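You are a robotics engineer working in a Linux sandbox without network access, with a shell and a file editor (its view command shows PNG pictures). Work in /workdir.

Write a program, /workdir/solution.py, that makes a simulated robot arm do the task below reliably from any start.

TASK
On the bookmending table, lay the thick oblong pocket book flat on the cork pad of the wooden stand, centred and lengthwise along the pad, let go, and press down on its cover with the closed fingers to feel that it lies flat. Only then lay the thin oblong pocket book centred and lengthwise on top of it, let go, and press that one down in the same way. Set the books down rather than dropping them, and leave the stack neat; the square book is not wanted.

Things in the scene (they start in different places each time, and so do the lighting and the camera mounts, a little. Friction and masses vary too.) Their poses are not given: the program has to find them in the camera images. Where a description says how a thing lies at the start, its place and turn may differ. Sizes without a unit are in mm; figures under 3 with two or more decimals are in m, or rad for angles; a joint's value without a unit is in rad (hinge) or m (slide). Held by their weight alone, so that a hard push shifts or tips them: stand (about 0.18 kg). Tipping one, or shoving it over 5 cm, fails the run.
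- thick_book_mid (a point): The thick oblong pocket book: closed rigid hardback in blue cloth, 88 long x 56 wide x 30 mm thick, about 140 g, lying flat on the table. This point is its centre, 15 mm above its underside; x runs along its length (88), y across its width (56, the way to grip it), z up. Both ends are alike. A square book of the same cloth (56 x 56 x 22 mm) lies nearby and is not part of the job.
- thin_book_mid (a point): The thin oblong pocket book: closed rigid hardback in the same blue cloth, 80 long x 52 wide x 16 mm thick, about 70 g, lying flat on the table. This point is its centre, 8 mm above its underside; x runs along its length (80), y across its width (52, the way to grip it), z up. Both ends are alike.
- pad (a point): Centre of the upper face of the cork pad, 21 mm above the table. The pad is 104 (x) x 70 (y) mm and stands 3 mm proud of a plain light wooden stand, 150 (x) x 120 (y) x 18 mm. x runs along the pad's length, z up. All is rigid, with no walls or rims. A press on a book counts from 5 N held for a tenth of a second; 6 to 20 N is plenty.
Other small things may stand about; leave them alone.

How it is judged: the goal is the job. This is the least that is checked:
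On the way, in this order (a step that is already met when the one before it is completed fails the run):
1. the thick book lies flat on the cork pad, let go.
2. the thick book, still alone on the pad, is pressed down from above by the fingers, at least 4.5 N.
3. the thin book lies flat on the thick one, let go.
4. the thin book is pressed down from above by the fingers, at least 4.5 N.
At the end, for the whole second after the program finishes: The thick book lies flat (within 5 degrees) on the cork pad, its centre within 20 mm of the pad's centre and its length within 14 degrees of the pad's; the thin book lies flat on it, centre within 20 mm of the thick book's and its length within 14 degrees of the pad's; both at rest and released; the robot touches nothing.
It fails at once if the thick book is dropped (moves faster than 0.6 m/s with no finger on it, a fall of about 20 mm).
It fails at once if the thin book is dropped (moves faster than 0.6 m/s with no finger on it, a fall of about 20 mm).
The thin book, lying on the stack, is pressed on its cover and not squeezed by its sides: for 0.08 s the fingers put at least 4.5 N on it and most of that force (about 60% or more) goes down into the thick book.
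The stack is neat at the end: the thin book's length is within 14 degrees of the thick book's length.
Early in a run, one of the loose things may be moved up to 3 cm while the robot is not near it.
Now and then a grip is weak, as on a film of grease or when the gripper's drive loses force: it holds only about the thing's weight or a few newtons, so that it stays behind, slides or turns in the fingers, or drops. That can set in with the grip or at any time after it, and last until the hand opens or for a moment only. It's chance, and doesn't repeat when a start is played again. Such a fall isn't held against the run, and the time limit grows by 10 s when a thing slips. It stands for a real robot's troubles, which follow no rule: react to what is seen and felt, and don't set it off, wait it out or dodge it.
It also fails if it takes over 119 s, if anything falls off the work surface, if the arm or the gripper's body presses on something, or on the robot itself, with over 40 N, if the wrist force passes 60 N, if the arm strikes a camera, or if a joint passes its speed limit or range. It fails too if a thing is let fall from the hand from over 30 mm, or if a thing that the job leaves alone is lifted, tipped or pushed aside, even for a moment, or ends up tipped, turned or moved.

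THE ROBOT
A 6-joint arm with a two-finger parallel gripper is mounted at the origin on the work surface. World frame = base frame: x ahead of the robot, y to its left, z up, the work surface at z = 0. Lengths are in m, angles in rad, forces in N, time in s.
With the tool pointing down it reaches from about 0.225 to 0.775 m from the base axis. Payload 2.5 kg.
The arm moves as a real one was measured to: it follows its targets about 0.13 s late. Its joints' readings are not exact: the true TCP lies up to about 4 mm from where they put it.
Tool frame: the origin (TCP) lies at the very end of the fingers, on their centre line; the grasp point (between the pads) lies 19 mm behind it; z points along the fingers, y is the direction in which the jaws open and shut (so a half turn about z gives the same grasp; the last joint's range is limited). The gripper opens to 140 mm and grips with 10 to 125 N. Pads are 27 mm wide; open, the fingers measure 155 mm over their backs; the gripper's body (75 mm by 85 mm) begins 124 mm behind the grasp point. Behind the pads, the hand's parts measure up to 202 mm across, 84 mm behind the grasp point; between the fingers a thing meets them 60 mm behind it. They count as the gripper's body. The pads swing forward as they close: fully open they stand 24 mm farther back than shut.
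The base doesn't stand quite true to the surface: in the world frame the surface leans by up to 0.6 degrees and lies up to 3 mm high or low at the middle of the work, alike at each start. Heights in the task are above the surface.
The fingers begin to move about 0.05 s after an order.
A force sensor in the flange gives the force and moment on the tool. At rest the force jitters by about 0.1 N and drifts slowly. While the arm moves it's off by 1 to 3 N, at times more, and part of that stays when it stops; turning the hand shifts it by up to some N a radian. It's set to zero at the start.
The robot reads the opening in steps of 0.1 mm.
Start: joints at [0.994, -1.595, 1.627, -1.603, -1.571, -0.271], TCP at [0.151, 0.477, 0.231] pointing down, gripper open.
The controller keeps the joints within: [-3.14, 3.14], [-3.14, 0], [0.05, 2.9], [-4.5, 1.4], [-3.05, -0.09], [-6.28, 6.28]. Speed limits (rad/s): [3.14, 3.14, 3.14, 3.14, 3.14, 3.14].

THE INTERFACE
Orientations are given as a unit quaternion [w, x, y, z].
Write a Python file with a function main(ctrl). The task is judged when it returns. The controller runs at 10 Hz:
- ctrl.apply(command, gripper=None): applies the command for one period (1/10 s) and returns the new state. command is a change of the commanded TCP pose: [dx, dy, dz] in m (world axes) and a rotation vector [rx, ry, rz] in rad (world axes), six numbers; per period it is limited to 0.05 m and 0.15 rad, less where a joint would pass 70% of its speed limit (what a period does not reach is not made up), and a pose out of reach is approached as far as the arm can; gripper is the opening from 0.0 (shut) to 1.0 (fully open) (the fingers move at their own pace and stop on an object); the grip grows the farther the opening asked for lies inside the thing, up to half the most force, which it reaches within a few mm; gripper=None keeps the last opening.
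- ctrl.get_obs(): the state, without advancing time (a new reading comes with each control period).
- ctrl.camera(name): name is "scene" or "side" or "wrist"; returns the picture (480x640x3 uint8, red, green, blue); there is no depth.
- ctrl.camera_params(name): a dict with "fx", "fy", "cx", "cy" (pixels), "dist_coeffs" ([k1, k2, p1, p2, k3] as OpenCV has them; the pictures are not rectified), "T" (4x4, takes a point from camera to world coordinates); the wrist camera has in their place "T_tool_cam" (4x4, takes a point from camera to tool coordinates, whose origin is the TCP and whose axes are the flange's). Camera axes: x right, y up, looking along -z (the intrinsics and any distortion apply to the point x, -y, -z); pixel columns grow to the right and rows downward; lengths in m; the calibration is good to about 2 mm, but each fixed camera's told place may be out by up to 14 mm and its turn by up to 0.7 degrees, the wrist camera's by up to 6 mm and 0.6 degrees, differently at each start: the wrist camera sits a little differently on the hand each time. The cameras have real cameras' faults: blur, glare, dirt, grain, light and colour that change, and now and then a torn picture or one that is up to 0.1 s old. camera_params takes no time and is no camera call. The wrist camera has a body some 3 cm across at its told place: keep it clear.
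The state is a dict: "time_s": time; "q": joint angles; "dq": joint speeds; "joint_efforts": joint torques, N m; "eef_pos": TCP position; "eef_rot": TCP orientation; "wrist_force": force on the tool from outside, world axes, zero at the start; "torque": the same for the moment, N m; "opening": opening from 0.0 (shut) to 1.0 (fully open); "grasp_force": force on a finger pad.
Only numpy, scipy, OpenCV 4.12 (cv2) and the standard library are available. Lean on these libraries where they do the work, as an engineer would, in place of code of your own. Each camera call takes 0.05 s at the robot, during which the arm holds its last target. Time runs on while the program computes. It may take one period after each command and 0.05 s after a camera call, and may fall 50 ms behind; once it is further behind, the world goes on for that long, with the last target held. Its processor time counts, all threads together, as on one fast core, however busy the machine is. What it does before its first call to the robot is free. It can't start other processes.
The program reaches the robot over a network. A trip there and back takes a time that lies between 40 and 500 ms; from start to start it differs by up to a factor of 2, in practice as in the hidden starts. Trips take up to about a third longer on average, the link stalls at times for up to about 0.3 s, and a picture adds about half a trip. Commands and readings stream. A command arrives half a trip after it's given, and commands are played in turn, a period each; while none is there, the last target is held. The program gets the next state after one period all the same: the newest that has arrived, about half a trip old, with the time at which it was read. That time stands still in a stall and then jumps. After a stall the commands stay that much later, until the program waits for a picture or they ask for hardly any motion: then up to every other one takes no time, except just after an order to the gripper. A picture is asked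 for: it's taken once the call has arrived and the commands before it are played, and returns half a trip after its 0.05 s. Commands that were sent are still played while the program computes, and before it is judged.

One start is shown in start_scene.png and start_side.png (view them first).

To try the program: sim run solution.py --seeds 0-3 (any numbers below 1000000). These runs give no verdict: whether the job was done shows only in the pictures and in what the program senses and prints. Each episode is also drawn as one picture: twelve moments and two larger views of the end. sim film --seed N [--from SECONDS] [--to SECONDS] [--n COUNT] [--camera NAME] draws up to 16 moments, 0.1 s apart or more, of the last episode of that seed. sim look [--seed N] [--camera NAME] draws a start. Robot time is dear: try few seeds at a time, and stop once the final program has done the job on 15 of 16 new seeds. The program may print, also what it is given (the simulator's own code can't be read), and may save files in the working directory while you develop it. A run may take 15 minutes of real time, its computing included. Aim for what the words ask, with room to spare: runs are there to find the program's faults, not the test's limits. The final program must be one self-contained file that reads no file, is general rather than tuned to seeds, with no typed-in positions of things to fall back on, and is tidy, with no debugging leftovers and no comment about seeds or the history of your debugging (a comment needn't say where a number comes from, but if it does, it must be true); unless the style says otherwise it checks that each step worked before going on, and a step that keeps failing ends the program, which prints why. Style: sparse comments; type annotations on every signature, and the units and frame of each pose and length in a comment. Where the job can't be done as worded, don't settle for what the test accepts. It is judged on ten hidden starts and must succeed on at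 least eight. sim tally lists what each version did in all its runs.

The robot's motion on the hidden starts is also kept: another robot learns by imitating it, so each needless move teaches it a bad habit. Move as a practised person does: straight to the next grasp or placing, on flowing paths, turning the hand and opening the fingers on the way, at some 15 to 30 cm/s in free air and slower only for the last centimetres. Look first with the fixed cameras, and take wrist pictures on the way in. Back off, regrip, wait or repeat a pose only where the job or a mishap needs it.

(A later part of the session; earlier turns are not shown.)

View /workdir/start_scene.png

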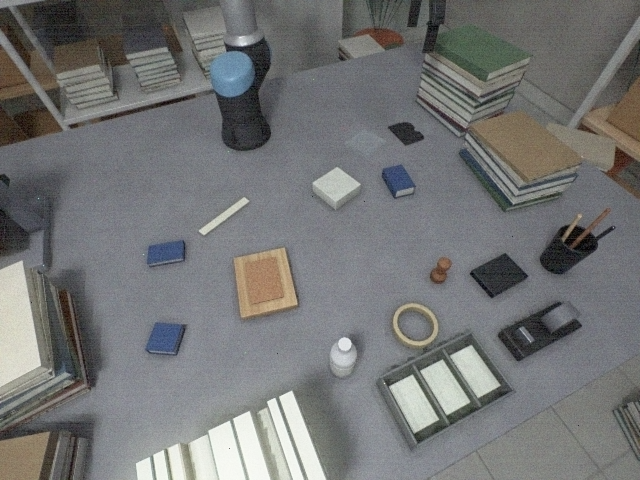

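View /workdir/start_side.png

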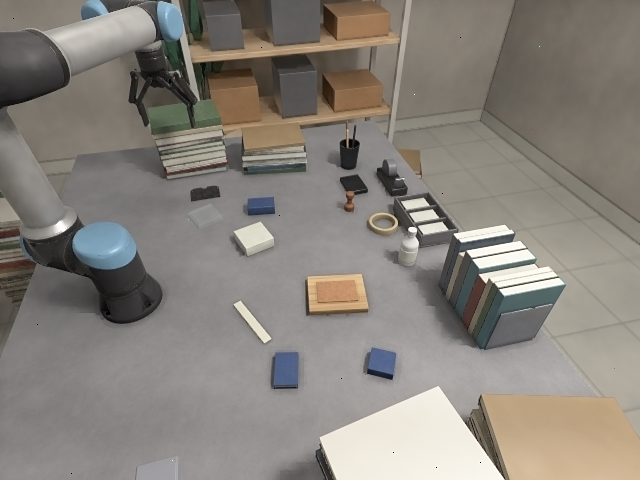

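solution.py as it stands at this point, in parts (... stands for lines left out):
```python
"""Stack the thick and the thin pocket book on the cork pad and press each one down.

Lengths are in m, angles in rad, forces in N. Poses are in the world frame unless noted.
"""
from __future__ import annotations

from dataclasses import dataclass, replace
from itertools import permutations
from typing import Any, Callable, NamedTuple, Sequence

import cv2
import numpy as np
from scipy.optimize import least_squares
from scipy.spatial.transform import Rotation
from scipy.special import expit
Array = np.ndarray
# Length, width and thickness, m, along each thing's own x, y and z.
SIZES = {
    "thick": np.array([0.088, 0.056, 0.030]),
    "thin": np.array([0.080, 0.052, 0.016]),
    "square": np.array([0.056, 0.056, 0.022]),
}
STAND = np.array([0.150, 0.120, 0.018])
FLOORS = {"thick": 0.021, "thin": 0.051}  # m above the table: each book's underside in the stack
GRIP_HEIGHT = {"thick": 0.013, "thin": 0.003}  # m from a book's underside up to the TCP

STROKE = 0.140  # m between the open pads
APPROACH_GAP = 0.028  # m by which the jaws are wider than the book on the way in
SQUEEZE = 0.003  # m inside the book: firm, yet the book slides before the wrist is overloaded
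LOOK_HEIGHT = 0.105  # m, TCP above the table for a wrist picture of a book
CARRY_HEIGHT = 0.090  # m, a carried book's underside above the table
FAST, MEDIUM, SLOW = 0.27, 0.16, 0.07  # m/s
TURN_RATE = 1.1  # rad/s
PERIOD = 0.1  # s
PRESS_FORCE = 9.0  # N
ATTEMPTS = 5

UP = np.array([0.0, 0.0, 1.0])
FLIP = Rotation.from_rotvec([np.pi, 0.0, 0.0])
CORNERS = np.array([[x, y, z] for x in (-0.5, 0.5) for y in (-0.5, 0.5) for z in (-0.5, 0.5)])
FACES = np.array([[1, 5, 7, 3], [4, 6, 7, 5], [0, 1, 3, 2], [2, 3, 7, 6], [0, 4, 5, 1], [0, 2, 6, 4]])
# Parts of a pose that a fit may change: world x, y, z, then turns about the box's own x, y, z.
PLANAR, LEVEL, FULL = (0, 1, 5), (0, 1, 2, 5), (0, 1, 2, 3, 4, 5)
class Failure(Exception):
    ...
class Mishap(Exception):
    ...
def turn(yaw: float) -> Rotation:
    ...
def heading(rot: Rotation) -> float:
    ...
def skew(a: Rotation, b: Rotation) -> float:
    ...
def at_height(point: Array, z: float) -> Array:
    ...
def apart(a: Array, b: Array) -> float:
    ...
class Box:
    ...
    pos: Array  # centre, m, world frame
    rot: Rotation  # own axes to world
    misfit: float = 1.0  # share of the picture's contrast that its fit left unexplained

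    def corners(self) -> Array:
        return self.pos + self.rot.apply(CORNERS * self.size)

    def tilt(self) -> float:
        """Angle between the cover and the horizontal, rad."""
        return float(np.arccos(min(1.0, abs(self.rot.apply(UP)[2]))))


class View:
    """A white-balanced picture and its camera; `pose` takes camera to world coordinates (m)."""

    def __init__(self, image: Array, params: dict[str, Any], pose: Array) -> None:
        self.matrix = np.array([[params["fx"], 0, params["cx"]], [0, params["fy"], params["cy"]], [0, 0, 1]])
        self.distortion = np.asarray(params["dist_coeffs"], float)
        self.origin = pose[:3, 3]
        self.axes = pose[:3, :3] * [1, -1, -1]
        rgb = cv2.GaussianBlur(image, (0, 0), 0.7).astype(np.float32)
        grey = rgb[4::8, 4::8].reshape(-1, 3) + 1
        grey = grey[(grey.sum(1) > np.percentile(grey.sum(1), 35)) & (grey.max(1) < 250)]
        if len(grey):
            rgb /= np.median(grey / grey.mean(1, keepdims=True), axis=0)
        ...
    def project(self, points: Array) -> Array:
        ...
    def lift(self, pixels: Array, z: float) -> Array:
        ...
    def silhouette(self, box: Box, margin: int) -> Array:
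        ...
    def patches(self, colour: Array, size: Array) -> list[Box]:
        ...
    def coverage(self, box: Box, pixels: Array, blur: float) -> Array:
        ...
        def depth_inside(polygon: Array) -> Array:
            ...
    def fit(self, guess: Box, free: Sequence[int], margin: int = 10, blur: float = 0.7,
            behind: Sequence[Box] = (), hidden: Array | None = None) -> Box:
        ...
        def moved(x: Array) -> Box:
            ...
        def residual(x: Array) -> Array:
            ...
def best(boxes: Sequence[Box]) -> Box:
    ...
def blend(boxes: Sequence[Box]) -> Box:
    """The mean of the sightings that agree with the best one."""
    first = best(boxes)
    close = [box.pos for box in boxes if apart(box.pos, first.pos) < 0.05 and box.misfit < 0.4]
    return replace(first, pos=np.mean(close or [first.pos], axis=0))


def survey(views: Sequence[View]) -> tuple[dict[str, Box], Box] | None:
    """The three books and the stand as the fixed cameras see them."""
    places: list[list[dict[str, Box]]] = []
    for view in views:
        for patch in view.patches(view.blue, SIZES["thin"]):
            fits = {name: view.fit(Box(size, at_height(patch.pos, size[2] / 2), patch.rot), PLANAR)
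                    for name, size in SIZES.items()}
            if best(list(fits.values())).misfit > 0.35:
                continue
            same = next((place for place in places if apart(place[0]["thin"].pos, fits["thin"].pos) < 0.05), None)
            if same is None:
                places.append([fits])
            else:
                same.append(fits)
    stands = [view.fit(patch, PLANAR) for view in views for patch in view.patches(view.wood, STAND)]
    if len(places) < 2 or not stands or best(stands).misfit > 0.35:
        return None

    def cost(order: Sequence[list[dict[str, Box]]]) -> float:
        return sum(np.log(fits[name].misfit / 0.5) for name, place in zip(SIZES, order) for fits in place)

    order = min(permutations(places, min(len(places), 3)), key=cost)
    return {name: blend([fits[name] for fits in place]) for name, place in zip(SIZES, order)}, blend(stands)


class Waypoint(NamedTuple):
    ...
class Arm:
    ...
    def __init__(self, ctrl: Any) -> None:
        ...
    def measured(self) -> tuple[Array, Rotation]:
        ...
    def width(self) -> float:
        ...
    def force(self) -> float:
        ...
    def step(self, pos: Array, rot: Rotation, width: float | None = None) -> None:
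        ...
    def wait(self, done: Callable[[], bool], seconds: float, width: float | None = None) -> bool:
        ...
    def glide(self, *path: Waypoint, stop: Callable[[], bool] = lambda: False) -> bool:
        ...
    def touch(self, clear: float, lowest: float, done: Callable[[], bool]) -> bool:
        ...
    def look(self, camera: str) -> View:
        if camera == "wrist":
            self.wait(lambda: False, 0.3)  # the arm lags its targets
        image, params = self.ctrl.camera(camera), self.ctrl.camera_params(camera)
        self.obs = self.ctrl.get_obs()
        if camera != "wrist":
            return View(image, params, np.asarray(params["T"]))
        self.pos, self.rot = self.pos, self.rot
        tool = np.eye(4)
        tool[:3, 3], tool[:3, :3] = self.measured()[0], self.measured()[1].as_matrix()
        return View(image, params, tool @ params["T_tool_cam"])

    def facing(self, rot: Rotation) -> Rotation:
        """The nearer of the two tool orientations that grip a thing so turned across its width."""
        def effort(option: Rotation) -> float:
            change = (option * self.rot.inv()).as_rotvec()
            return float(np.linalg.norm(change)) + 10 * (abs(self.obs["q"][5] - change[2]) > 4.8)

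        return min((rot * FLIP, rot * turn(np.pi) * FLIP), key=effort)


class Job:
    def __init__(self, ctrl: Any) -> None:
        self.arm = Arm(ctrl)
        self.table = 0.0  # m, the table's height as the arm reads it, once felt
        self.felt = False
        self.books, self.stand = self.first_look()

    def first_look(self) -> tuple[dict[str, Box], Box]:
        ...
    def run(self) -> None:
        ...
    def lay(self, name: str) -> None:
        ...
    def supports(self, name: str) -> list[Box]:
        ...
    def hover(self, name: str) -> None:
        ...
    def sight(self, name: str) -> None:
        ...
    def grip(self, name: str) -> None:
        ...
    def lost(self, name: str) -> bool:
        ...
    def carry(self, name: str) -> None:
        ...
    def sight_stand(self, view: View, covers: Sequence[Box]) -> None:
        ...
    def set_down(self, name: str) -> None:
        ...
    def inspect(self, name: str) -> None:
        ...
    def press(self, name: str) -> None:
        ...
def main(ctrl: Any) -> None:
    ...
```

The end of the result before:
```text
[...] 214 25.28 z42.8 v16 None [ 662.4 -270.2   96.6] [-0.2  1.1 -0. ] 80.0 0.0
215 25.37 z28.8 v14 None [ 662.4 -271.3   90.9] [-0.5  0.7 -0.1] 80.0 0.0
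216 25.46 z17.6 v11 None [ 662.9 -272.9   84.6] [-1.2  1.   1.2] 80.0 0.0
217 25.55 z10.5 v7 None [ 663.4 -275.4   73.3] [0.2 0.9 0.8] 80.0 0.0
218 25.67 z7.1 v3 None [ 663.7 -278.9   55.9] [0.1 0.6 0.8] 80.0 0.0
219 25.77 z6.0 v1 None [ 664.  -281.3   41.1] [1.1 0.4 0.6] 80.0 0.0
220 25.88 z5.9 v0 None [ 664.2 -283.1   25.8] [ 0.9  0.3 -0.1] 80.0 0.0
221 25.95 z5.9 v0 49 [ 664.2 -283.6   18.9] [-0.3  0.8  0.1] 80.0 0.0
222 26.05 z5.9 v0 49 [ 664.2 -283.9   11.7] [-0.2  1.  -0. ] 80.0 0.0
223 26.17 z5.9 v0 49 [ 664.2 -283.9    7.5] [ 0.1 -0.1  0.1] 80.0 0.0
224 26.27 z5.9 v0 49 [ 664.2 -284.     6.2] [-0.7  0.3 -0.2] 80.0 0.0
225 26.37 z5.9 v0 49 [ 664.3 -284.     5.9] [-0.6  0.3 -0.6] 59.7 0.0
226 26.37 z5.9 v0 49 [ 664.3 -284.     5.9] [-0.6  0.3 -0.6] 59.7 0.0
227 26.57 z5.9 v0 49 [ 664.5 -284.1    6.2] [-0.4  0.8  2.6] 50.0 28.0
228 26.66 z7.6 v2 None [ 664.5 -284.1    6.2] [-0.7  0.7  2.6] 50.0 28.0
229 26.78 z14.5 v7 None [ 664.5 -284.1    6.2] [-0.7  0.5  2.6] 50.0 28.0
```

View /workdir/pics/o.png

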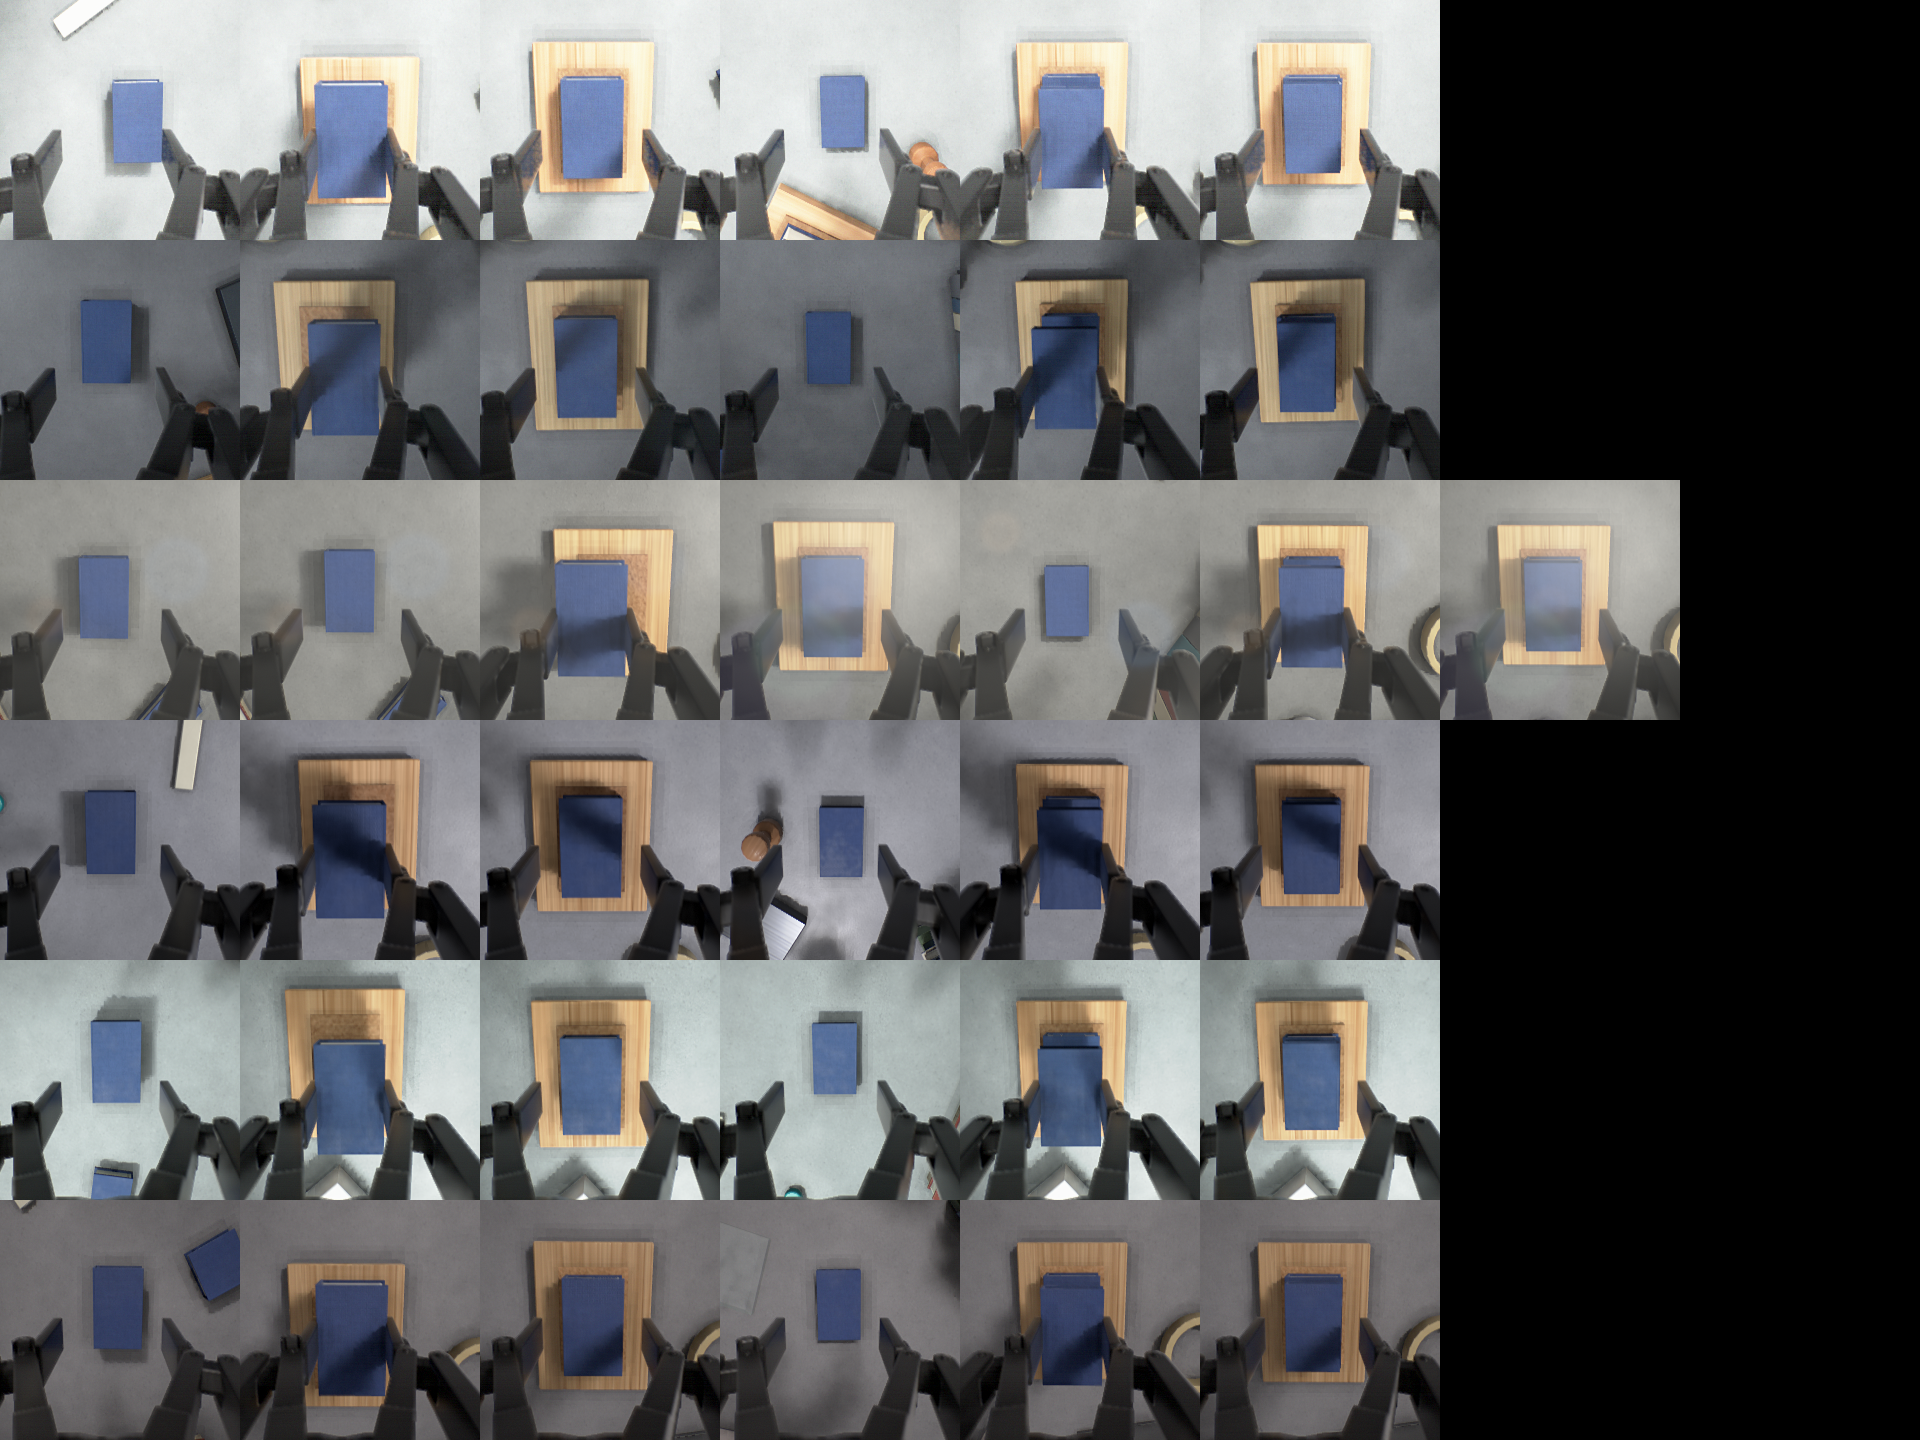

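```bash
cd /workdir; python3 - <<'E'
s=open('solution.py').read()
s=s[:s.index('class Job:')]
def rep(a,b):
    global s
    assert a in s,a
    s=s.replace(a,b)
rep('''FLOORS = {"thick": 0.021, "thin": 0.051}  # m above the table: each book's underside in the stack
GRIP_HEIGHT = {"thick": 0.013, "thin": 0.003}  # m from a book's underside up to the TCP
''','''PAD = np.array([0.104, 0.070, 0.003])
FLOORS = {"thick": 0.021, "thin": 0.051}  # m above the table: each book's underside in the stack
GRIP_HEIGHT = {"thick": 0.011, "thin": 0.002}  # m from a book's underside up to the TCP
TABLE = 0.002  # m, world z of the surface in mid-table as the arm feels it; each press refines it
''')
rep('SQUEEZE = 0.003  # m inside the book: firm, yet the book slides before the wrist is overloaded','SQUEEZE = 0.0022  # m inside the book, for a grip of about 20 N')
rep('PRESS_FORCE = 9.0  # N\n','PRESS_FORCE = 8.0  # N\nNEAT_OFFSET, NEAT_ANGLE = 0.008, 0.10  # m and rad; a book farther out is laid again\nPOOR_FIT = 0.35\n')
rep('.misfit > 0.35','.misfit > POOR_FIT')
rep('box.misfit < 0.4]','box.misfit < POOR_FIT]')
rep('        self.pos, self.rot = self.pos, self.rot\n','')
rep('''    def tilt(self) -> float:
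        """Angle between the cover and the horizontal, rad."""
        return float(np.arccos(min(1.0, abs(self.rot.apply(UP)[2]))))
''','''    def tilt(self) -> float:
        """Angle between the cover and the horizontal, rad."""
        return float(np.arccos(min(1.0, abs(self.rot.apply(UP)[2]))))

    def under(self, points: Array, margin: float) -> Array:
        """Which world points (m) lie over the box's outline, grown by `margin` (m)."""
        local = self.rot.inv().apply(points - self.pos)
        return np.all(np.abs(local[..., :2]) < self.size[:2] / 2 + margin, axis=-1)

    def topped_by(self, size: Array) -> Box:
        """A box of this size (m) lying centred and lengthwise on this one."""
        return Box(size, self.pos + UP * (self.size[2] + size[2]) / 2, self.rot)
''')
s=s[:s.index('    def facing(')]
s+='''    def fingers(self) -> list[Box]:
        pos, rot = self.measured()
        return [Box(np.array([0.027, 0.030, 0.060]), pos + rot.apply([0.0, side * (self.width() / 2 + 0.014), -0.033]), rot)
                for side in (-1, 1)]

    def open_to(self, width: float) -> None:
        if not self.wait(lambda: self.width() > width - APPROACH_GAP + 0.002, 3.0, width):
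            raise Failure("the fingers do not open")

    def nearer(self, rot: Rotation) -> Rotation:
        """This tool orientation or its half turn, whichever is nearer and keeps the last joint in range."""
        def effort(option: Rotation) -> float:
            change = (option * self.rot.inv()).as_rotvec()
            return float(np.linalg.norm(change)) + 10 * (abs(self.obs["q"][5] - change[2]) > 4.8)

        return min((rot, rot * turn(np.pi)), key=effort)


class Grasp(NamedTuple):
    offset: Array  # TCP, m, book frame
    rot: Rotation  # tool axes to book axes
    width: float  # m of book between the jaws


class Job:
    """The steps of the job. Boxes are held as the cameras see them; heights to move to come from `table`."""

    def __init__(self, ctrl: Any) -> None:
        self.arm = Arm(ctrl)
        self.books, self.stand = self.first_look()
        self.table = TABLE  # m, world z of the surface as the arm feels it
        self.table_seen = 0.0  # m, world z of the surface as the wrist camera sees it
        self.astray = False  # whether the current book may lie anywhere, or not flat

    def first_look(self) -> tuple[dict[str, Box], Box]:
        for _ in range(ATTEMPTS):
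            found = survey([self.arm.look("scene"), self.arm.look("side")])
            if found:
                return found
        raise Failure("the fixed cameras do not show the books and the stand")

    def run(self) -> None:
        self.lay("thick")
        self.lay("thin")
        self.arm.glide(Waypoint(self.arm.pos + UP * 0.06, self.arm.rot, MEDIUM))

    def lay(self, name: str) -> None:
        self.astray = False
        for _ in range(ATTEMPTS):
            try:
                self.sight(name)
                if not self.neat(name):
                    grasp = self.grip(name)
                    self.carry(name, grasp)
                    self.set_down(name, grasp)
                    self.inspect(name)
                self.press(name)
                return
            except Mishap as mishap:
                print(f"The {name} book {mishap}.")
                self.astray = True
        raise Failure(f"the {name} book could not be laid in {ATTEMPTS} attempts")

    def supports(self, name: str) -> list[Box]:
        """What lies under this book in the finished stack, from the bottom up."""
        return [self.stand, self.stand.topped_by(PAD)] + ([self.books["thick"]] if name == "thin" else [])

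    def goal(self, name: str) -> Box:
        return self.supports(name)[-1].topped_by(SIZES[name])

    def neat(self, name: str) -> bool:
        book, goal = self.books[name], self.goal(name)
        return (apart(book.pos, goal.pos) < NEAT_OFFSET and abs(skew(book.rot, goal.rot)) < NEAT_ANGLE
                and abs(book.pos[2] - goal.pos[2]) < 0.012 and book.tilt() < 0.05)

    def sight(self, name: str) -> None:
        """Move over the book and measure it with the wrist camera."""
        arm = self.arm
        for _ in range(ATTEMPTS):
            self.hover(self.books[name])
            view = arm.look("wrist")
            hidden = np.any([view.silhouette(finger, 6) for finger in arm.fingers()], axis=0)
            seen = self.find(name, view, FULL if self.astray else LEVEL, hidden)
            if seen is None:
                self.astray = True
                distant = [self.find(name, arm.look(camera), PLANAR) for camera in ("scene", "side")]
                self.books[name] = best([box for box in distant if box] or [self.books[name]])
            elif name == "thick" and not self.astray and seen.pos[2] < -0.005:
                print("That is the thin book; going to the other one.")
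                self.books["thick"], self.books["thin"] = self.books["thin"], self.books["thick"]
                for key, box in self.books.items():
                    box.size = SIZES[key]
                    box.pos = at_height(box.pos, box.size[2] / 2)
            else:
                self.books[name] = seen
                if not self.astray:
                    self.table_seen = seen.pos[2] - seen.size[2] / 2
                if apart(seen.pos, arm.pos) < 0.06:
                    return
        raise Failure(f"the {name} book cannot be found")

    def hover(self, book: Box) -> None:
        arm = self.arm
        above, rot = at_height(book.pos, LOOK_HEIGHT), arm.nearer(turn(heading(book.rot)) * FLIP)
        path = [Waypoint(above, rot, FAST, book.size[1] + APPROACH_GAP)]
        if arm.pos[2] < CARRY_HEIGHT:
            path.insert(0, Waypoint(at_height(arm.pos, LOOK_HEIGHT), arm.rot, MEDIUM))
        arm.glide(*path)

    def find(self, name: str, view: View, free: Sequence[int], hidden: Array | None = None) -> Box | None:
        """The best fit of the book among the blue patches that are not another book."""
        size, last, supports = SIZES[name], self.books[name], self.supports(name)
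        others = [box for key, box in self.books.items() if key != name]
        blue = view.blue * ~view.silhouette(self.books["thick"], 3) if name == "thin" else view.blue
        reach = 0.5 if self.astray else 0.08
        starts = [patch for patch in view.patches(blue, size) if apart(patch.pos, last.pos) < reach
                  and all(apart(patch.pos, other.pos) > 0.04 for other in others)]
        starts = sorted(starts, key=lambda patch: apart(patch.pos, last.pos))[:2]
        if self.astray and free != PLANAR:
            rise = FLOORS[name] + self.table_seen
            starts += [replace(patch, pos=view.lift(view.project(patch.pos[None]), size[2] / 2 + rise)[0])
                       for patch in starts if self.stand.under(patch.pos, 0.03)]
            if self.stand.under(last.pos, 0.0):
                goal = self.goal(name)
                starts += [goal, replace(goal, pos=at_height(last.pos, goal.pos[2]))]
        fits = []
        for start in starts:
            behind = supports if self.stand.under(start.pos, 0.07) else []
            rough = view.fit(start, PLANAR if free == PLANAR else LEVEL, 16, 1.3, behind, hidden)
            fine = view.fit(rough, PLANAR if free == PLANAR else LEVEL, 10, 0.7, behind, hidden)
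            if free == FULL:
                leaning = best([view.fit(replace(fine, rot=fine.rot * Rotation.from_rotvec(lean)), FULL, 10, 0.7, behind, hidden)
                                for lean in ([0.3, 0.0, 0.0], [-0.3, 0.0, 0.0], [0.0, 0.25, 0.0], [0.0, -0.25, 0.0])])
                print("DBG lean", leaning.pos.round(3), np.degrees(leaning.tilt()).round(), round(leaning.misfit, 3), "flat", fine.pos.round(3), round(fine.misfit, 3))
                if leaning.tilt() > 0.14 and leaning.misfit < 0.85 * fine.misfit:
                    fine = leaning
            fits.append(fine)
        fits = [box for box in fits if box.misfit < POOR_FIT and (box.pos[2] > -0.005 or not self.astray)]
        if fits: print("DBG sight", best(fits).pos.round(4), round(best(fits).misfit, 3))
        return best(fits) if fits else None

    def resting(self, name: str) -> Box:
        """The book at the height at which the arm will meet it."""
        book = self.books[name]
        floor = book.pos[2] - book.size[2] / 2 - self.table_seen
        if book.tilt() < 0.05:
            levels = [0.0] + ([FLOORS["thick"], FLOORS[name]] if self.stand.under(book.pos, 0.0) else [])
            level = min(levels, key=lambda z: abs(z - floor))
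            floor = level if abs(level - floor) < 0.012 else floor
        return replace(book, pos=at_height(book.pos, self.table + floor + book.size[2] / 2))

    def choose_grasp(self, name: str, book: Box) -> Grasp:
        """The plainest grasp whose open fingertips clear the table, the stand and the other books."""
        obstacles = [(self.stand, STAND[2]), (self.stand.topped_by(PAD), FLOORS["thick"])]
        obstacles += [(box, FLOORS["thin"] if (key, name) == ("thick", "thin") else box.size[2])
                      for key, box in self.books.items() if key != name]
        options = []
        for raised, across, shift in product((0.0, 0.004), (1, 0), (0.0, 0.012, -0.012)):
            rot = book.rot.inv() * self.arm.nearer(book.rot * turn(np.pi / 2 * (1 - across)) * FLIP)
            offset = UP * (GRIP_HEIGHT[name] + raised - book.size[2] / 2) + rot.apply([shift, 0.0, 0.0])
            half = book.size[across] / 2
            tips = [[x, side * y, -back] for x in (-0.014, 0.014) for side in (-1, 1)
                    for y, back in ((half + 0.004, 0.002), (half + APPROACH_GAP / 2 + 0.009, 0.005))]
            tips = book.pos + book.rot.apply(offset + rot.apply(tips))
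            ground = np.max([box.under(tips, 0.003) * top for box, top in obstacles], axis=0)
            clearance = np.min(tips[:, 2] - self.table - ground)
            options.append((min(clearance, 0.002), Grasp(offset, rot, book.size[across])))
        clearance, grasp = max(options, key=lambda option: option[0])
        if clearance < -0.002:
            raise Failure(f"there is no room for the fingers beside the {name} book")
        return grasp

    def grip(self, name: str) -> Grasp:
        arm, book = self.arm, self.resting(name)
        if book.tilt() > 0.8:
            raise Failure(f"the {name} book stands on edge")
        grasp = self.choose_grasp(name, book)
        target, rot, normal = book.pos + book.rot.apply(grasp.offset), book.rot * grasp.rot, book.rot.apply(UP)
        gap, rest = grasp.width + APPROACH_GAP, arm.force()
        if not arm.glide(Waypoint(target + normal * (book.size[2] + 0.012), rot, MEDIUM, gap),
                         Waypoint(target + normal * 0.012, rot, SLOW if self.astray else MEDIUM),
                         Waypoint(target, rot, SLOW), stop=lambda: arm.force() > rest + 10):
            raise Mishap("could not be reached")
        for _ in range(2):
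            arm.wait(lambda: arm.width() < grasp.width + 0.0005, 2.5, grasp.width - SQUEEZE)
            if self.firm() or arm.wait(self.firm, 0.5):
                print("DBG grip", round(arm.obs["grasp_force"]), round(arm.width(), 4), grasp.offset.round(3))
                return grasp
            missed = self.empty(grasp)
            arm.open_to(gap)
            if missed:
                break
        raise Mishap("was not gripped firmly")

    def firm(self) -> bool:
        return self.arm.obs["grasp_force"] > 7

    def empty(self, grasp: Grasp) -> bool:
        return self.arm.obs["grasp_force"] < 0.3 and self.arm.width() < grasp.width - SQUEEZE + 0.0007

    def carry(self, name: str, grasp: Grasp) -> None:
        """Bring the book to just above its place, so low that it cannot drop clear of the fingers."""
        arm, goal = self.arm, self.goal(name)
        rot = arm.nearer(goal.rot * grasp.rot)
        tool = goal.pos - rot.apply(grasp.rot.inv().apply(-grasp.offset))
        high = self.table + CARRY_HEIGHT + goal.size[2] / 2 + grasp.offset[2]
        low = self.table + FLOORS[name] + goal.size[2] - 0.004
        path = [Waypoint(at_height(arm.pos, high), arm.rot, 0.8 * FAST), Waypoint(at_height(tool, high), rot, FAST),
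                Waypoint(at_height(tool, low), rot, MEDIUM)]
        if apart(arm.pos, tool) < 0.03 and self.books[name].tilt() < 0.05:
            path[:2] = [Waypoint(at_height(arm.pos, low + 0.005), arm.rot, MEDIUM)]

        def dropped() -> bool:
            if not self.empty(grasp):
                pos, now = arm.measured()
                self.books[name] = Box(goal.size, pos, now * grasp.rot.inv())
            return self.empty(grasp)

        if not arm.glide(*path, stop=dropped):
            raise Mishap("slipped out of the fingers")

    def sight_stand(self, name: str, view: View, book: Box) -> bool:
        """Measure the stand by the part that shows beyond the fingers and around the books."""
        pos, rot = self.arm.measured()
        hidden = cv2.dilate((view.blue > 0.3).astype(np.uint8), np.ones((7, 7), np.uint8)) > 0
        hidden |= view.silhouette(book, 10)
        hidden[int(view.project((pos + rot.apply([0.024, 0.0, 0.0]))[None])[0, 1]):] = True
        seen = view.fit(view.fit(self.stand, PLANAR, 45, 3.0, hidden=hidden), LEVEL, hidden=hidden)
        print("DBG stand", seen.pos.round(4), round(seen.misfit, 3), (seen.pos - self.stand.pos).round(3))
        if seen.misfit > POOR_FIT or abs(seen.pos[2] - STAND[2] / 2 - self.table_seen) > 0.012:
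            return False
        if name == "thin":
            thick, change = self.books["thick"], seen.rot * self.stand.rot.inv()
            self.books["thick"] = replace(thick, pos=seen.pos + change.apply(thick.pos - self.stand.pos), rot=change * thick.rot)
        self.stand = seen
        return True

    def sight_held(self, name: str, grasp: Grasp) -> tuple[Box, float]:
        """The book in the fingers, and how far (m) it has slid down in them. Measures the stand too."""
        arm, size = self.arm, SIZES[name]
        for _ in range(3):
            view = arm.look("wrist")
            pos, rot = arm.measured()
            rot = rot * grasp.rot.inv()
            guess = Box(size, pos - rot.apply(grasp.offset) + UP * (self.table_seen - self.table), rot)
            if self.empty(grasp):
                self.books[name] = guess
                raise Mishap("slipped out of the fingers")
            if self.sight_stand(name, view, guess):
                break
        else:
            print("The wrist camera does not show the stand well; going by its last sighting.")
        behind = self.supports(name) + arm.fingers()
        held = view.fit(view.fit(guess, LEVEL, 16, 1.5, behind), LEVEL, 6, behind=behind)
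        print("DBG held", rot.inv().apply(held.pos - guess.pos).round(4), round(held.misfit, 3), round(np.degrees(skew(held.rot, rot)), 1))
        if held.misfit > 1.5 * POOR_FIT or apart(held.pos, guess.pos) > 0.025:
            held = guess
        return held, max(0.0, guess.pos[2] - held.pos[2] - 0.003)

    def set_down(self, name: str, grasp: Grasp) -> None:
        arm = self.arm
        held, slid = self.sight_held(name, grasp)
        goal, rest = self.goal(name), arm.force()
        rot = turn(skew(goal.rot, held.rot)) * arm.rot
        contact = self.table + FLOORS[name] + goal.size[2] / 2 + grasp.offset[2]
        clear = min(arm.pos[2], contact + 0.004 + slid)
        place = arm.pos + goal.pos - held.pos

        def seated() -> bool:
            # A book that has tipped in the fingers touches early with one end and is pushed level.
            early = arm.measured()[0][2] > clear + 0.001
            return arm.force() > rest + (15 if early else 3.5) or self.empty(grasp)

        arm.glide(Waypoint(at_height(place, clear), rot, SLOW), stop=lambda: arm.force() > rest + 20 or self.empty(grasp))
        arm.touch(clear, contact - 0.005, seated)
        print("DBG contact", round(arm.measured()[0][2] - contact, 4), round(arm.obs["grasp_force"]), round(arm.force() - rest, 1))
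        arm.step(at_height(arm.pos, arm.measured()[0][2]), arm.rot)
        arm.open_to(grasp.width + APPROACH_GAP)
        self.books[name] = goal

    def inspect(self, name: str) -> None:
        """Lift the open fingers just clear of the book and check how it lies."""
        arm = self.arm
        arm.glide(Waypoint(at_height(arm.pos, self.table + FLOORS[name] + SIZES[name][2] + 0.014), arm.rot, MEDIUM))
        view = arm.look("wrist")
        self.sight_stand(name, view, self.goal(name))
        behind = self.supports(name) + arm.fingers()
        seen = view.fit(view.fit(self.goal(name), PLANAR, 16, 1.3, behind), PLANAR, 6, behind=behind)
        print("DBG laid", self.stand.rot.inv().apply(seen.pos - self.stand.pos).round(4), round(seen.misfit, 3), round(np.degrees(skew(seen.rot, self.stand.rot)), 1))
        self.books[name] = seen
        if seen.misfit > POOR_FIT or not self.neat(name):
            raise Mishap("does not lie neatly")

    def press(self, name: str) -> None:
        """Press the middle of the cover with the closed fingers and feel that it is as low as a flat book's."""
        arm, book = self.arm, self.books[name]
        cover = self.table + FLOORS[name] + book.size[2]
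        clear = cover + (0.004 if name == "thick" else 0.002)
        rest = arm.force()
        arm.glide(Waypoint(at_height(book.pos, cover + 0.013), arm.rot, MEDIUM, 0.0),
                  Waypoint(at_height(book.pos, clear), arm.rot, SLOW / 2), stop=lambda: arm.force() > rest + PRESS_FORCE)
        if not arm.touch(clear, cover - 0.008, lambda: arm.force() > rest + PRESS_FORCE):
            raise Mishap("was not felt under the fingers")
        height, since = arm.measured()[0][2], arm.obs["time_s"]
        arm.step(at_height(arm.pos, height - 0.001), arm.rot)
        held = arm.wait(lambda: arm.obs["time_s"] > since + 0.2 and arm.force() > rest + PRESS_FORCE - 1, 2.0)
        print(f"Pressed the {name} book with {arm.force() - rest:.0f} N, its cover {(height - cover) * 1e3:+.1f} mm from the expected height.")
        if not held or abs(height - cover) > (0.005 if name == "thick" else 0.003):
            raise Mishap("does not feel flat")
        self.table += height - cover


def main(ctrl: Any) -> None:
    cv2.setNumThreads(1)
    try:
        Job(ctrl).run()
    except Failure as failure:
        print(f"Stopped: {failure}.")
'''
rep('import permutations','import permutations, product')
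open('solution.py','w').write(s)
E
cat > drop.py <<'E'

# dev only: force a drop a number of ticks after the first grip of one book
_apply=_Rec.apply
def _ap(s,cmd,g=None):
    if not hasattr(s,'n'):
        s.n=-1; s.grips=0; s.was=False; s.g=1
        r=np.random.default_rng(_z.crc32(s.pics[0][1].tobytes())); s.which=int(r.integers(1,3)); s.when=int(r.integers(LO,HI)); print('drop',s.which,s.when)
    if g is not None: s.g=g
    o=s.c.get_obs(); now=o['grasp_force']>7 and o['opening']>.2
    if now and not s.was:
        s.grips+=1
        if s.grips==s.which: s.n=0
    s.was=now
    if s.n>=0:
        s.n+=1
        if s.n==s.when: g=s.g+0.03
        if s.n==s.when+2: g=s.g
    return _apply(s,cmd,g)
_Rec.apply=_ap
E
cat > godrop.sh <<'E'
(cat solution.py wrap.py drop.py; echo "LO,HI=$2,$3") > dev_drop.py; sim run dev_drop.py --seeds $1 | cut -c1-200 | grep -v drawn
E
bash godrop.sh 12-17 8 22
```

```text
seed 12: ran (48.67 s, 1.19 s of it while the program computed)
  peaks (forces smoothed over 0.04 s; joint_speed as a share of its limit): {'wrist_N': 47.65, 'joint_speed': 0.33}
  printed:
    drop 1 18
    DBG sight [ 0.5533 -0.3795  0.0243] 0.067
    DBG grip 23 0.0546 [ 0.     0.    -0.004]
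    DBG stand [ 0.5024 -0.0909  0.0138] 0.122 [0.024 0.005 0.005]
    DBG held [ 0.002  -0.006  -0.0201] 0.136 11.6
    DBG contact 0.0161 23 15.0
    DBG stand [ 0.5299 -0.0975  0.0136] 0.14 [ 0.028 -0.007 -0.   ]
    DBG laid [-0.0251  0.0041  0.027 ] 0.075 13.4
    The thick book does not lie neatly.
    DBG lean [ 0.504 -0.092  0.044] 2.0 0.036 flat [ 0.504 -0.091  0.043] 0.036
    DBG lean [ 0.504 -0.092  0.044] 2.0 0.036 flat [ 0.504 -0.091  0.043] 0.037
    DBG lean [ 0.504 -0.092  0.044] 2.0 0.036 flat [ 0.505 -0.091  0.043] 0.037
    DBG lean [ 0.504 -0.092  0.044] 2.0 0.036 flat [ 0.504 -0.091  0.043] 0.037
    DBG sight [ 0.5045 -0.0914  0.0428] 0.036
    DBG grip 21 0.0547 [ 0.     0.    -0.004]
    DBG stand [ 0.5314 -0.0975  0.0123] 0.128 [ 0.002 -0.    -0.001]
    DBG held [-0.0003 -0.0002 -0.003 ] 0.195 0.1
    DBG contact 0.0005 23 6.2
    DBG stand [ 0.5309 -0.0974  0.0127] 0.099 [-0.  0.  0.]
    DBG laid [ 0.0028 -0.0003  0.027 ] 0.073 -0.3
    Pressed the thick book with 21 N, its cover +0.9 mm from the expected height.
    DBG sight [0.4824 0.2521 0.0133] 0.015
    DBG grip 19 0.0505 [ 0.     0.    -0.006]
    DBG stand [ 0.5315 -0.0978  0.0126] 0.111 [ 0.001 -0.    -0.   ]
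    DBG held [-0.0026  0.0007 -0.0039] 0.231 0.0
    DBG contact -0.0036 24 3.8
    DBG stand [ 0.5323 -0.0978  0.0129] 0.11 [0.001 0.    0.   ]
    DBG laid [0.0011 0.0002 0.05  ] 0.095 -0.7
    Pressed the thin book with 16 N, its cover +0.0 mm from the expected height.
    rec b5a0
seed 13: ran (35.91 s, 0.7 s of it while the program computed)
  peaks (forces smoothed over 0.04 s; joint_speed as a share of its limit): {'wrist_N': 41.51, 'joint_speed': 0.46}
  printed:
    drop 1 8
    DBG sight [0.3624 0.3205 0.0172] 0.018
    DBG grip 18 0.0548 [ 0.     0.    -0.004]
    The thick book slipped out of the fingers.
    DBG lean [0.378 0.29  0.023] 7.0 0.016 flat [0.38  0.289 0.018] 0.019
    DBG sight [0.3798 0.2893 0.0179] 0.019
    DBG grip 21 0.0547 [ 0.     0.    -0.004]
    DBG stand [ 0.5371 -0.0357  0.0119] 0.033 [0.008 0.004 0.003]
    DBG held [-0.0009 -0.0037 -0.0032] 0.131 -0.1
    DBG contact 0.0062 21 16.9
    DBG stand [ 0.5401 -0.0359  0.0125] 0.039 [ 0.003 -0.     0.001]
    DBG laid [-0.0009  0.0001  0.027 ] 0.063 -0.0
    Pressed the thick book with 20 N, its cover +0.5 mm from the expected height.
    DBG sight [ 0.4481 -0.1667  0.0113] 0.027
    DBG grip 19 0.0507 [ 0.     0.    -0.006]
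    DBG stand [ 0.541  -0.036   0.0121] 0.059 [ 0.001 -0.    -0.   ]
    DBG held [-0.0018 -0.004  -0.0015] 0.202 -0.7
    DBG contact 0.0002 21 7.4
    DBG stand [ 0.5424 -0.0356  0.0123] 0.08 [0.001 0.    0.   ]
    DBG laid [-0.0032 -0.      0.05  ] 0.086 0.6
    Pressed the thin book with 20 N, its cover +0.1 mm from the expected height.
    rec 3e3c
seed 14: ran (37.98 s, 0.66 s of it while the program computed)
  peaks (forces smoothed over 0.04 s; joint_speed as a share of its limit): {'wrist_N': 16.08, 'joint_speed': 0.41}
  printed:
    drop 1 17
    DBG sight [ 0.3733 -0.359   0.0197] 0.029
    DBG grip 19 0.0549 [ 0.     0.    -0.004]
    The thick book slipped out of the fingers.
    DBG lean [ 0.56  -0.13   0.019] 2.0 0.036 flat [ 0.56 -0.13  0.02] 0.039
    DBG sight [ 0.5599 -0.1303  0.0198] 0.039
    DBG grip 22 0.0547 [ 0.012 -0.    -0.004]
    DBG stand [ 0.6567 -0.0277  0.0113] 0.163 [0.01  0.004 0.002]
    DBG held [-0.0014 -0.0017 -0.0027] 0.205 -0.4
    DBG contact 0.0003 23 8.4
    DBG stand [ 0.657  -0.0274  0.0117] 0.11 [0. 0. 0.]
    DBG laid [-0.0001 -0.0002  0.027 ] 0.075 -0.3
    Pressed the thick book with 15 N, its cover +1.0 mm from the expected height.
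    DBG sight [ 0.6525 -0.2147  0.0131] 0.024
    DBG grip 21 0.0506 [ 0.     0.    -0.006]
    DBG stand [ 0.6576 -0.029   0.0116] 0.237 [ 0.001 -0.002 -0.   ]
    DBG held [-0.0017 -0.002  -0.003 ] 0.306 -0.4
    DBG contact -0.0006 21 5.5
    DBG stand [ 0.657  -0.0277  0.0122] 0.172 [-0.001  0.001  0.001]
    DBG laid [-0.0003 -0.002   0.05  ] 0.084 -1.2
    Pressed the thin book with 17 N, its cover +0.1 mm from the expected height.
    rec 42f9
seed 15: ran (39.16 s, 0.88 s of it while the program computed)
  peaks (forces smoothed over 0.04 s; joint_speed as a share of its limit): {'wrist_N': 19.29, 'joint_speed': 0.4}
  printed:
    drop 1 9
    DBG sight [ 0.525  -0.3703  0.0235] 0.056
    DBG grip 23 0.0546 [ 0.     0.    -0.004]
    The thick book slipped out of the fingers.
    DBG lean [ 0.521 -0.302  0.021] 11.0 0.065 flat [ 0.522 -0.301  0.021] 0.067
    DBG lean [ 0.529 -0.497  0.072] 22.0 0.216 flat [ 0.513 -0.557  0.02 ] 0.536
    DBG sight [ 0.5224 -0.3012  0.0211] 0.067
    DBG grip 23 0.0546 [ 0.     0.    -0.004]
    DBG stand [ 0.5254 -0.0756  0.0139] 0.026 [0.005 0.007 0.005]
    DBG held [ 0.0012  0.005  -0.0013] 0.156 0.2
    DBG contact -0.0007 24 7.6
    DBG stand [ 0.5257 -0.0756  0.0137] 0.023 [ 0.  0. -0.]
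    DBG laid [ 0.0009 -0.0006  0.027 ] 0.034 -0.6
    Pressed the thick book with 21 N, its cover +0.7 mm from the expected height.
    DBG sight [0.4491 0.3923 0.011 ] 0.011
    DBG grip 19 0.0505 [ 0.     0.    -0.006]
    DBG stand [ 0.5263 -0.0758  0.0135] 0.029 [ 0.001 -0.    -0.   ]
    DBG held [-0.0009 -0.0058 -0.0026] 0.188 -0.3
    DBG contact 0.0027 19 4.8
    DBG stand [ 0.5261 -0.0757  0.0138] 0.025 [-0.  0.  0.]
    DBG laid [-0.0003 -0.0005  0.05  ] 0.027 -1.1
    Pressed the thin book with 16 N, its cover +0.1 mm from the expected height.
    rec 93a7
seed 16: ran (29.22 s, 0.99 s of it while the program computed)
  peaks (forces smoothed over 0.04 s; joint_speed as a share of its limit): {'wrist_N': 23.54, 'joint_speed': 0.26}
  printed:
    drop 1 19
    DBG sight [0.5151 0.2907 0.0191] 0.022
    DBG grip 22 0.0546 [ 0.     0.    -0.004]
    The thick book slipped out of the fingers.
    DBG lean [0.455 0.115 0.042] 0.0 0.034 flat [0.455 0.115 0.042] 0.036
    DBG lean [0.455 0.115 0.042] 1.0 0.036 flat [0.455 0.115 0.042] 0.037
    DBG lean [0.455 0.115 0.042] 1.0 0.036 flat [0.455 0.115 0.042] 0.036
    DBG lean [0.455 0.115 0.042] 0.0 0.034 flat [0.455 0.115 0.042] 0.037
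    DBG sight [0.4553 0.1151 0.0417] 0.036
    Pressed the thick book with 19 N, its cover -0.4 mm from the expected height.
    DBG sight [ 0.4764 -0.1594  0.0138] 0.037
    DBG grip 21 0.0506 [ 0.     0.    -0.006]
    DBG stand [0.4457 0.1123 0.0119] 0.115 [-0.01   0.004  0.003]
    DBG held [-0.0033 -0.0001  0.0055] 0.231 0.2
    DBG contact -0.001 21 6.3
    DBG stand [0.4449 0.1124 0.0114] 0.09 [-0.001  0.    -0.001]
    DBG laid [ 0.0012 -0.0045  0.0557] 0.159 1.3
    Pressed the thin book with 21 N, its cover -0.1 mm from the expected height.
    rec fbcb
seed 17: ran (40.79 s, 1.32 s of it while the program computed)
  peaks (forces smoothed over 0.04 s; joint_speed as a share of its limit): {'wrist_N': 16.15, 'joint_speed': 0.48}
  printed:
    drop 1 16
    DBG sight [ 0.4814 -0.2944  0.0212] 0.02
    DBG grip 23 0.0546 [ 0.     0.    -0.004]
    The thick book slipped out of the fingers.
    DBG lean [ 0.601 -0.145  0.019] 3.0 0.022 flat [ 0.601 -0.145  0.02 ] 0.024
    DBG lean [ 0.654 -0.046  0.144] 28.0 0.121 flat [ 0.647 -0.037  0.106] 0.337
    DBG lean [ 0.644 -0.046  0.123] 33.0 0.047 flat [ 0.637 -0.046  0.083] 0.064
    DBG sight [ 0.6008 -0.1455  0.0197] 0.024
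    DBG lean [ 0.601 -0.146  0.021] 2.0 0.019 flat [ 0.601 -0.145  0.021] 0.021
    DBG sight [ 0.6013 -0.1451  0.0213] 0.021
    DBG grip 22 0.0865 [ 0.     0.    -0.004]
    DBG stand [ 0.6392 -0.0192  0.0154] 0.122 [0.019 0.018 0.006]
    DBG held [-0.0006  0.0019 -0.0007] 0.074 -0.2
    DBG contact 0.0 22 4.3
    DBG stand [ 0.6395 -0.0196  0.015 ] 0.115 [ 0. -0. -0.]
    DBG laid [ 0.0003 -0.0002  0.027 ] 0.021 0.1
    Pressed the thick book with 15 N, its cover +1.0 mm from the expected height.
    DBG sight [0.4059 0.3144 0.0094] 0.031
    DBG grip 18 0.0506 [ 0.     0.    -0.006]
    DBG stand [ 0.6384 -0.017   0.0137] 0.03 [-0.001  0.003 -0.001]
    DBG held [-0.0009 -0.0005  0.0014] 0.197 0.1
    DBG contact 0.0028 19 5.1
    DBG stand [ 0.6383 -0.0166  0.0139] 0.034 [-0.  0.  0.]
    DBG laid [-0.0003  0.0008  0.05  ] 0.076 0.1
    Pressed the thin book with 17 N, its cover -0.1 mm from the expected height.
    rec 21e5
6 run
```

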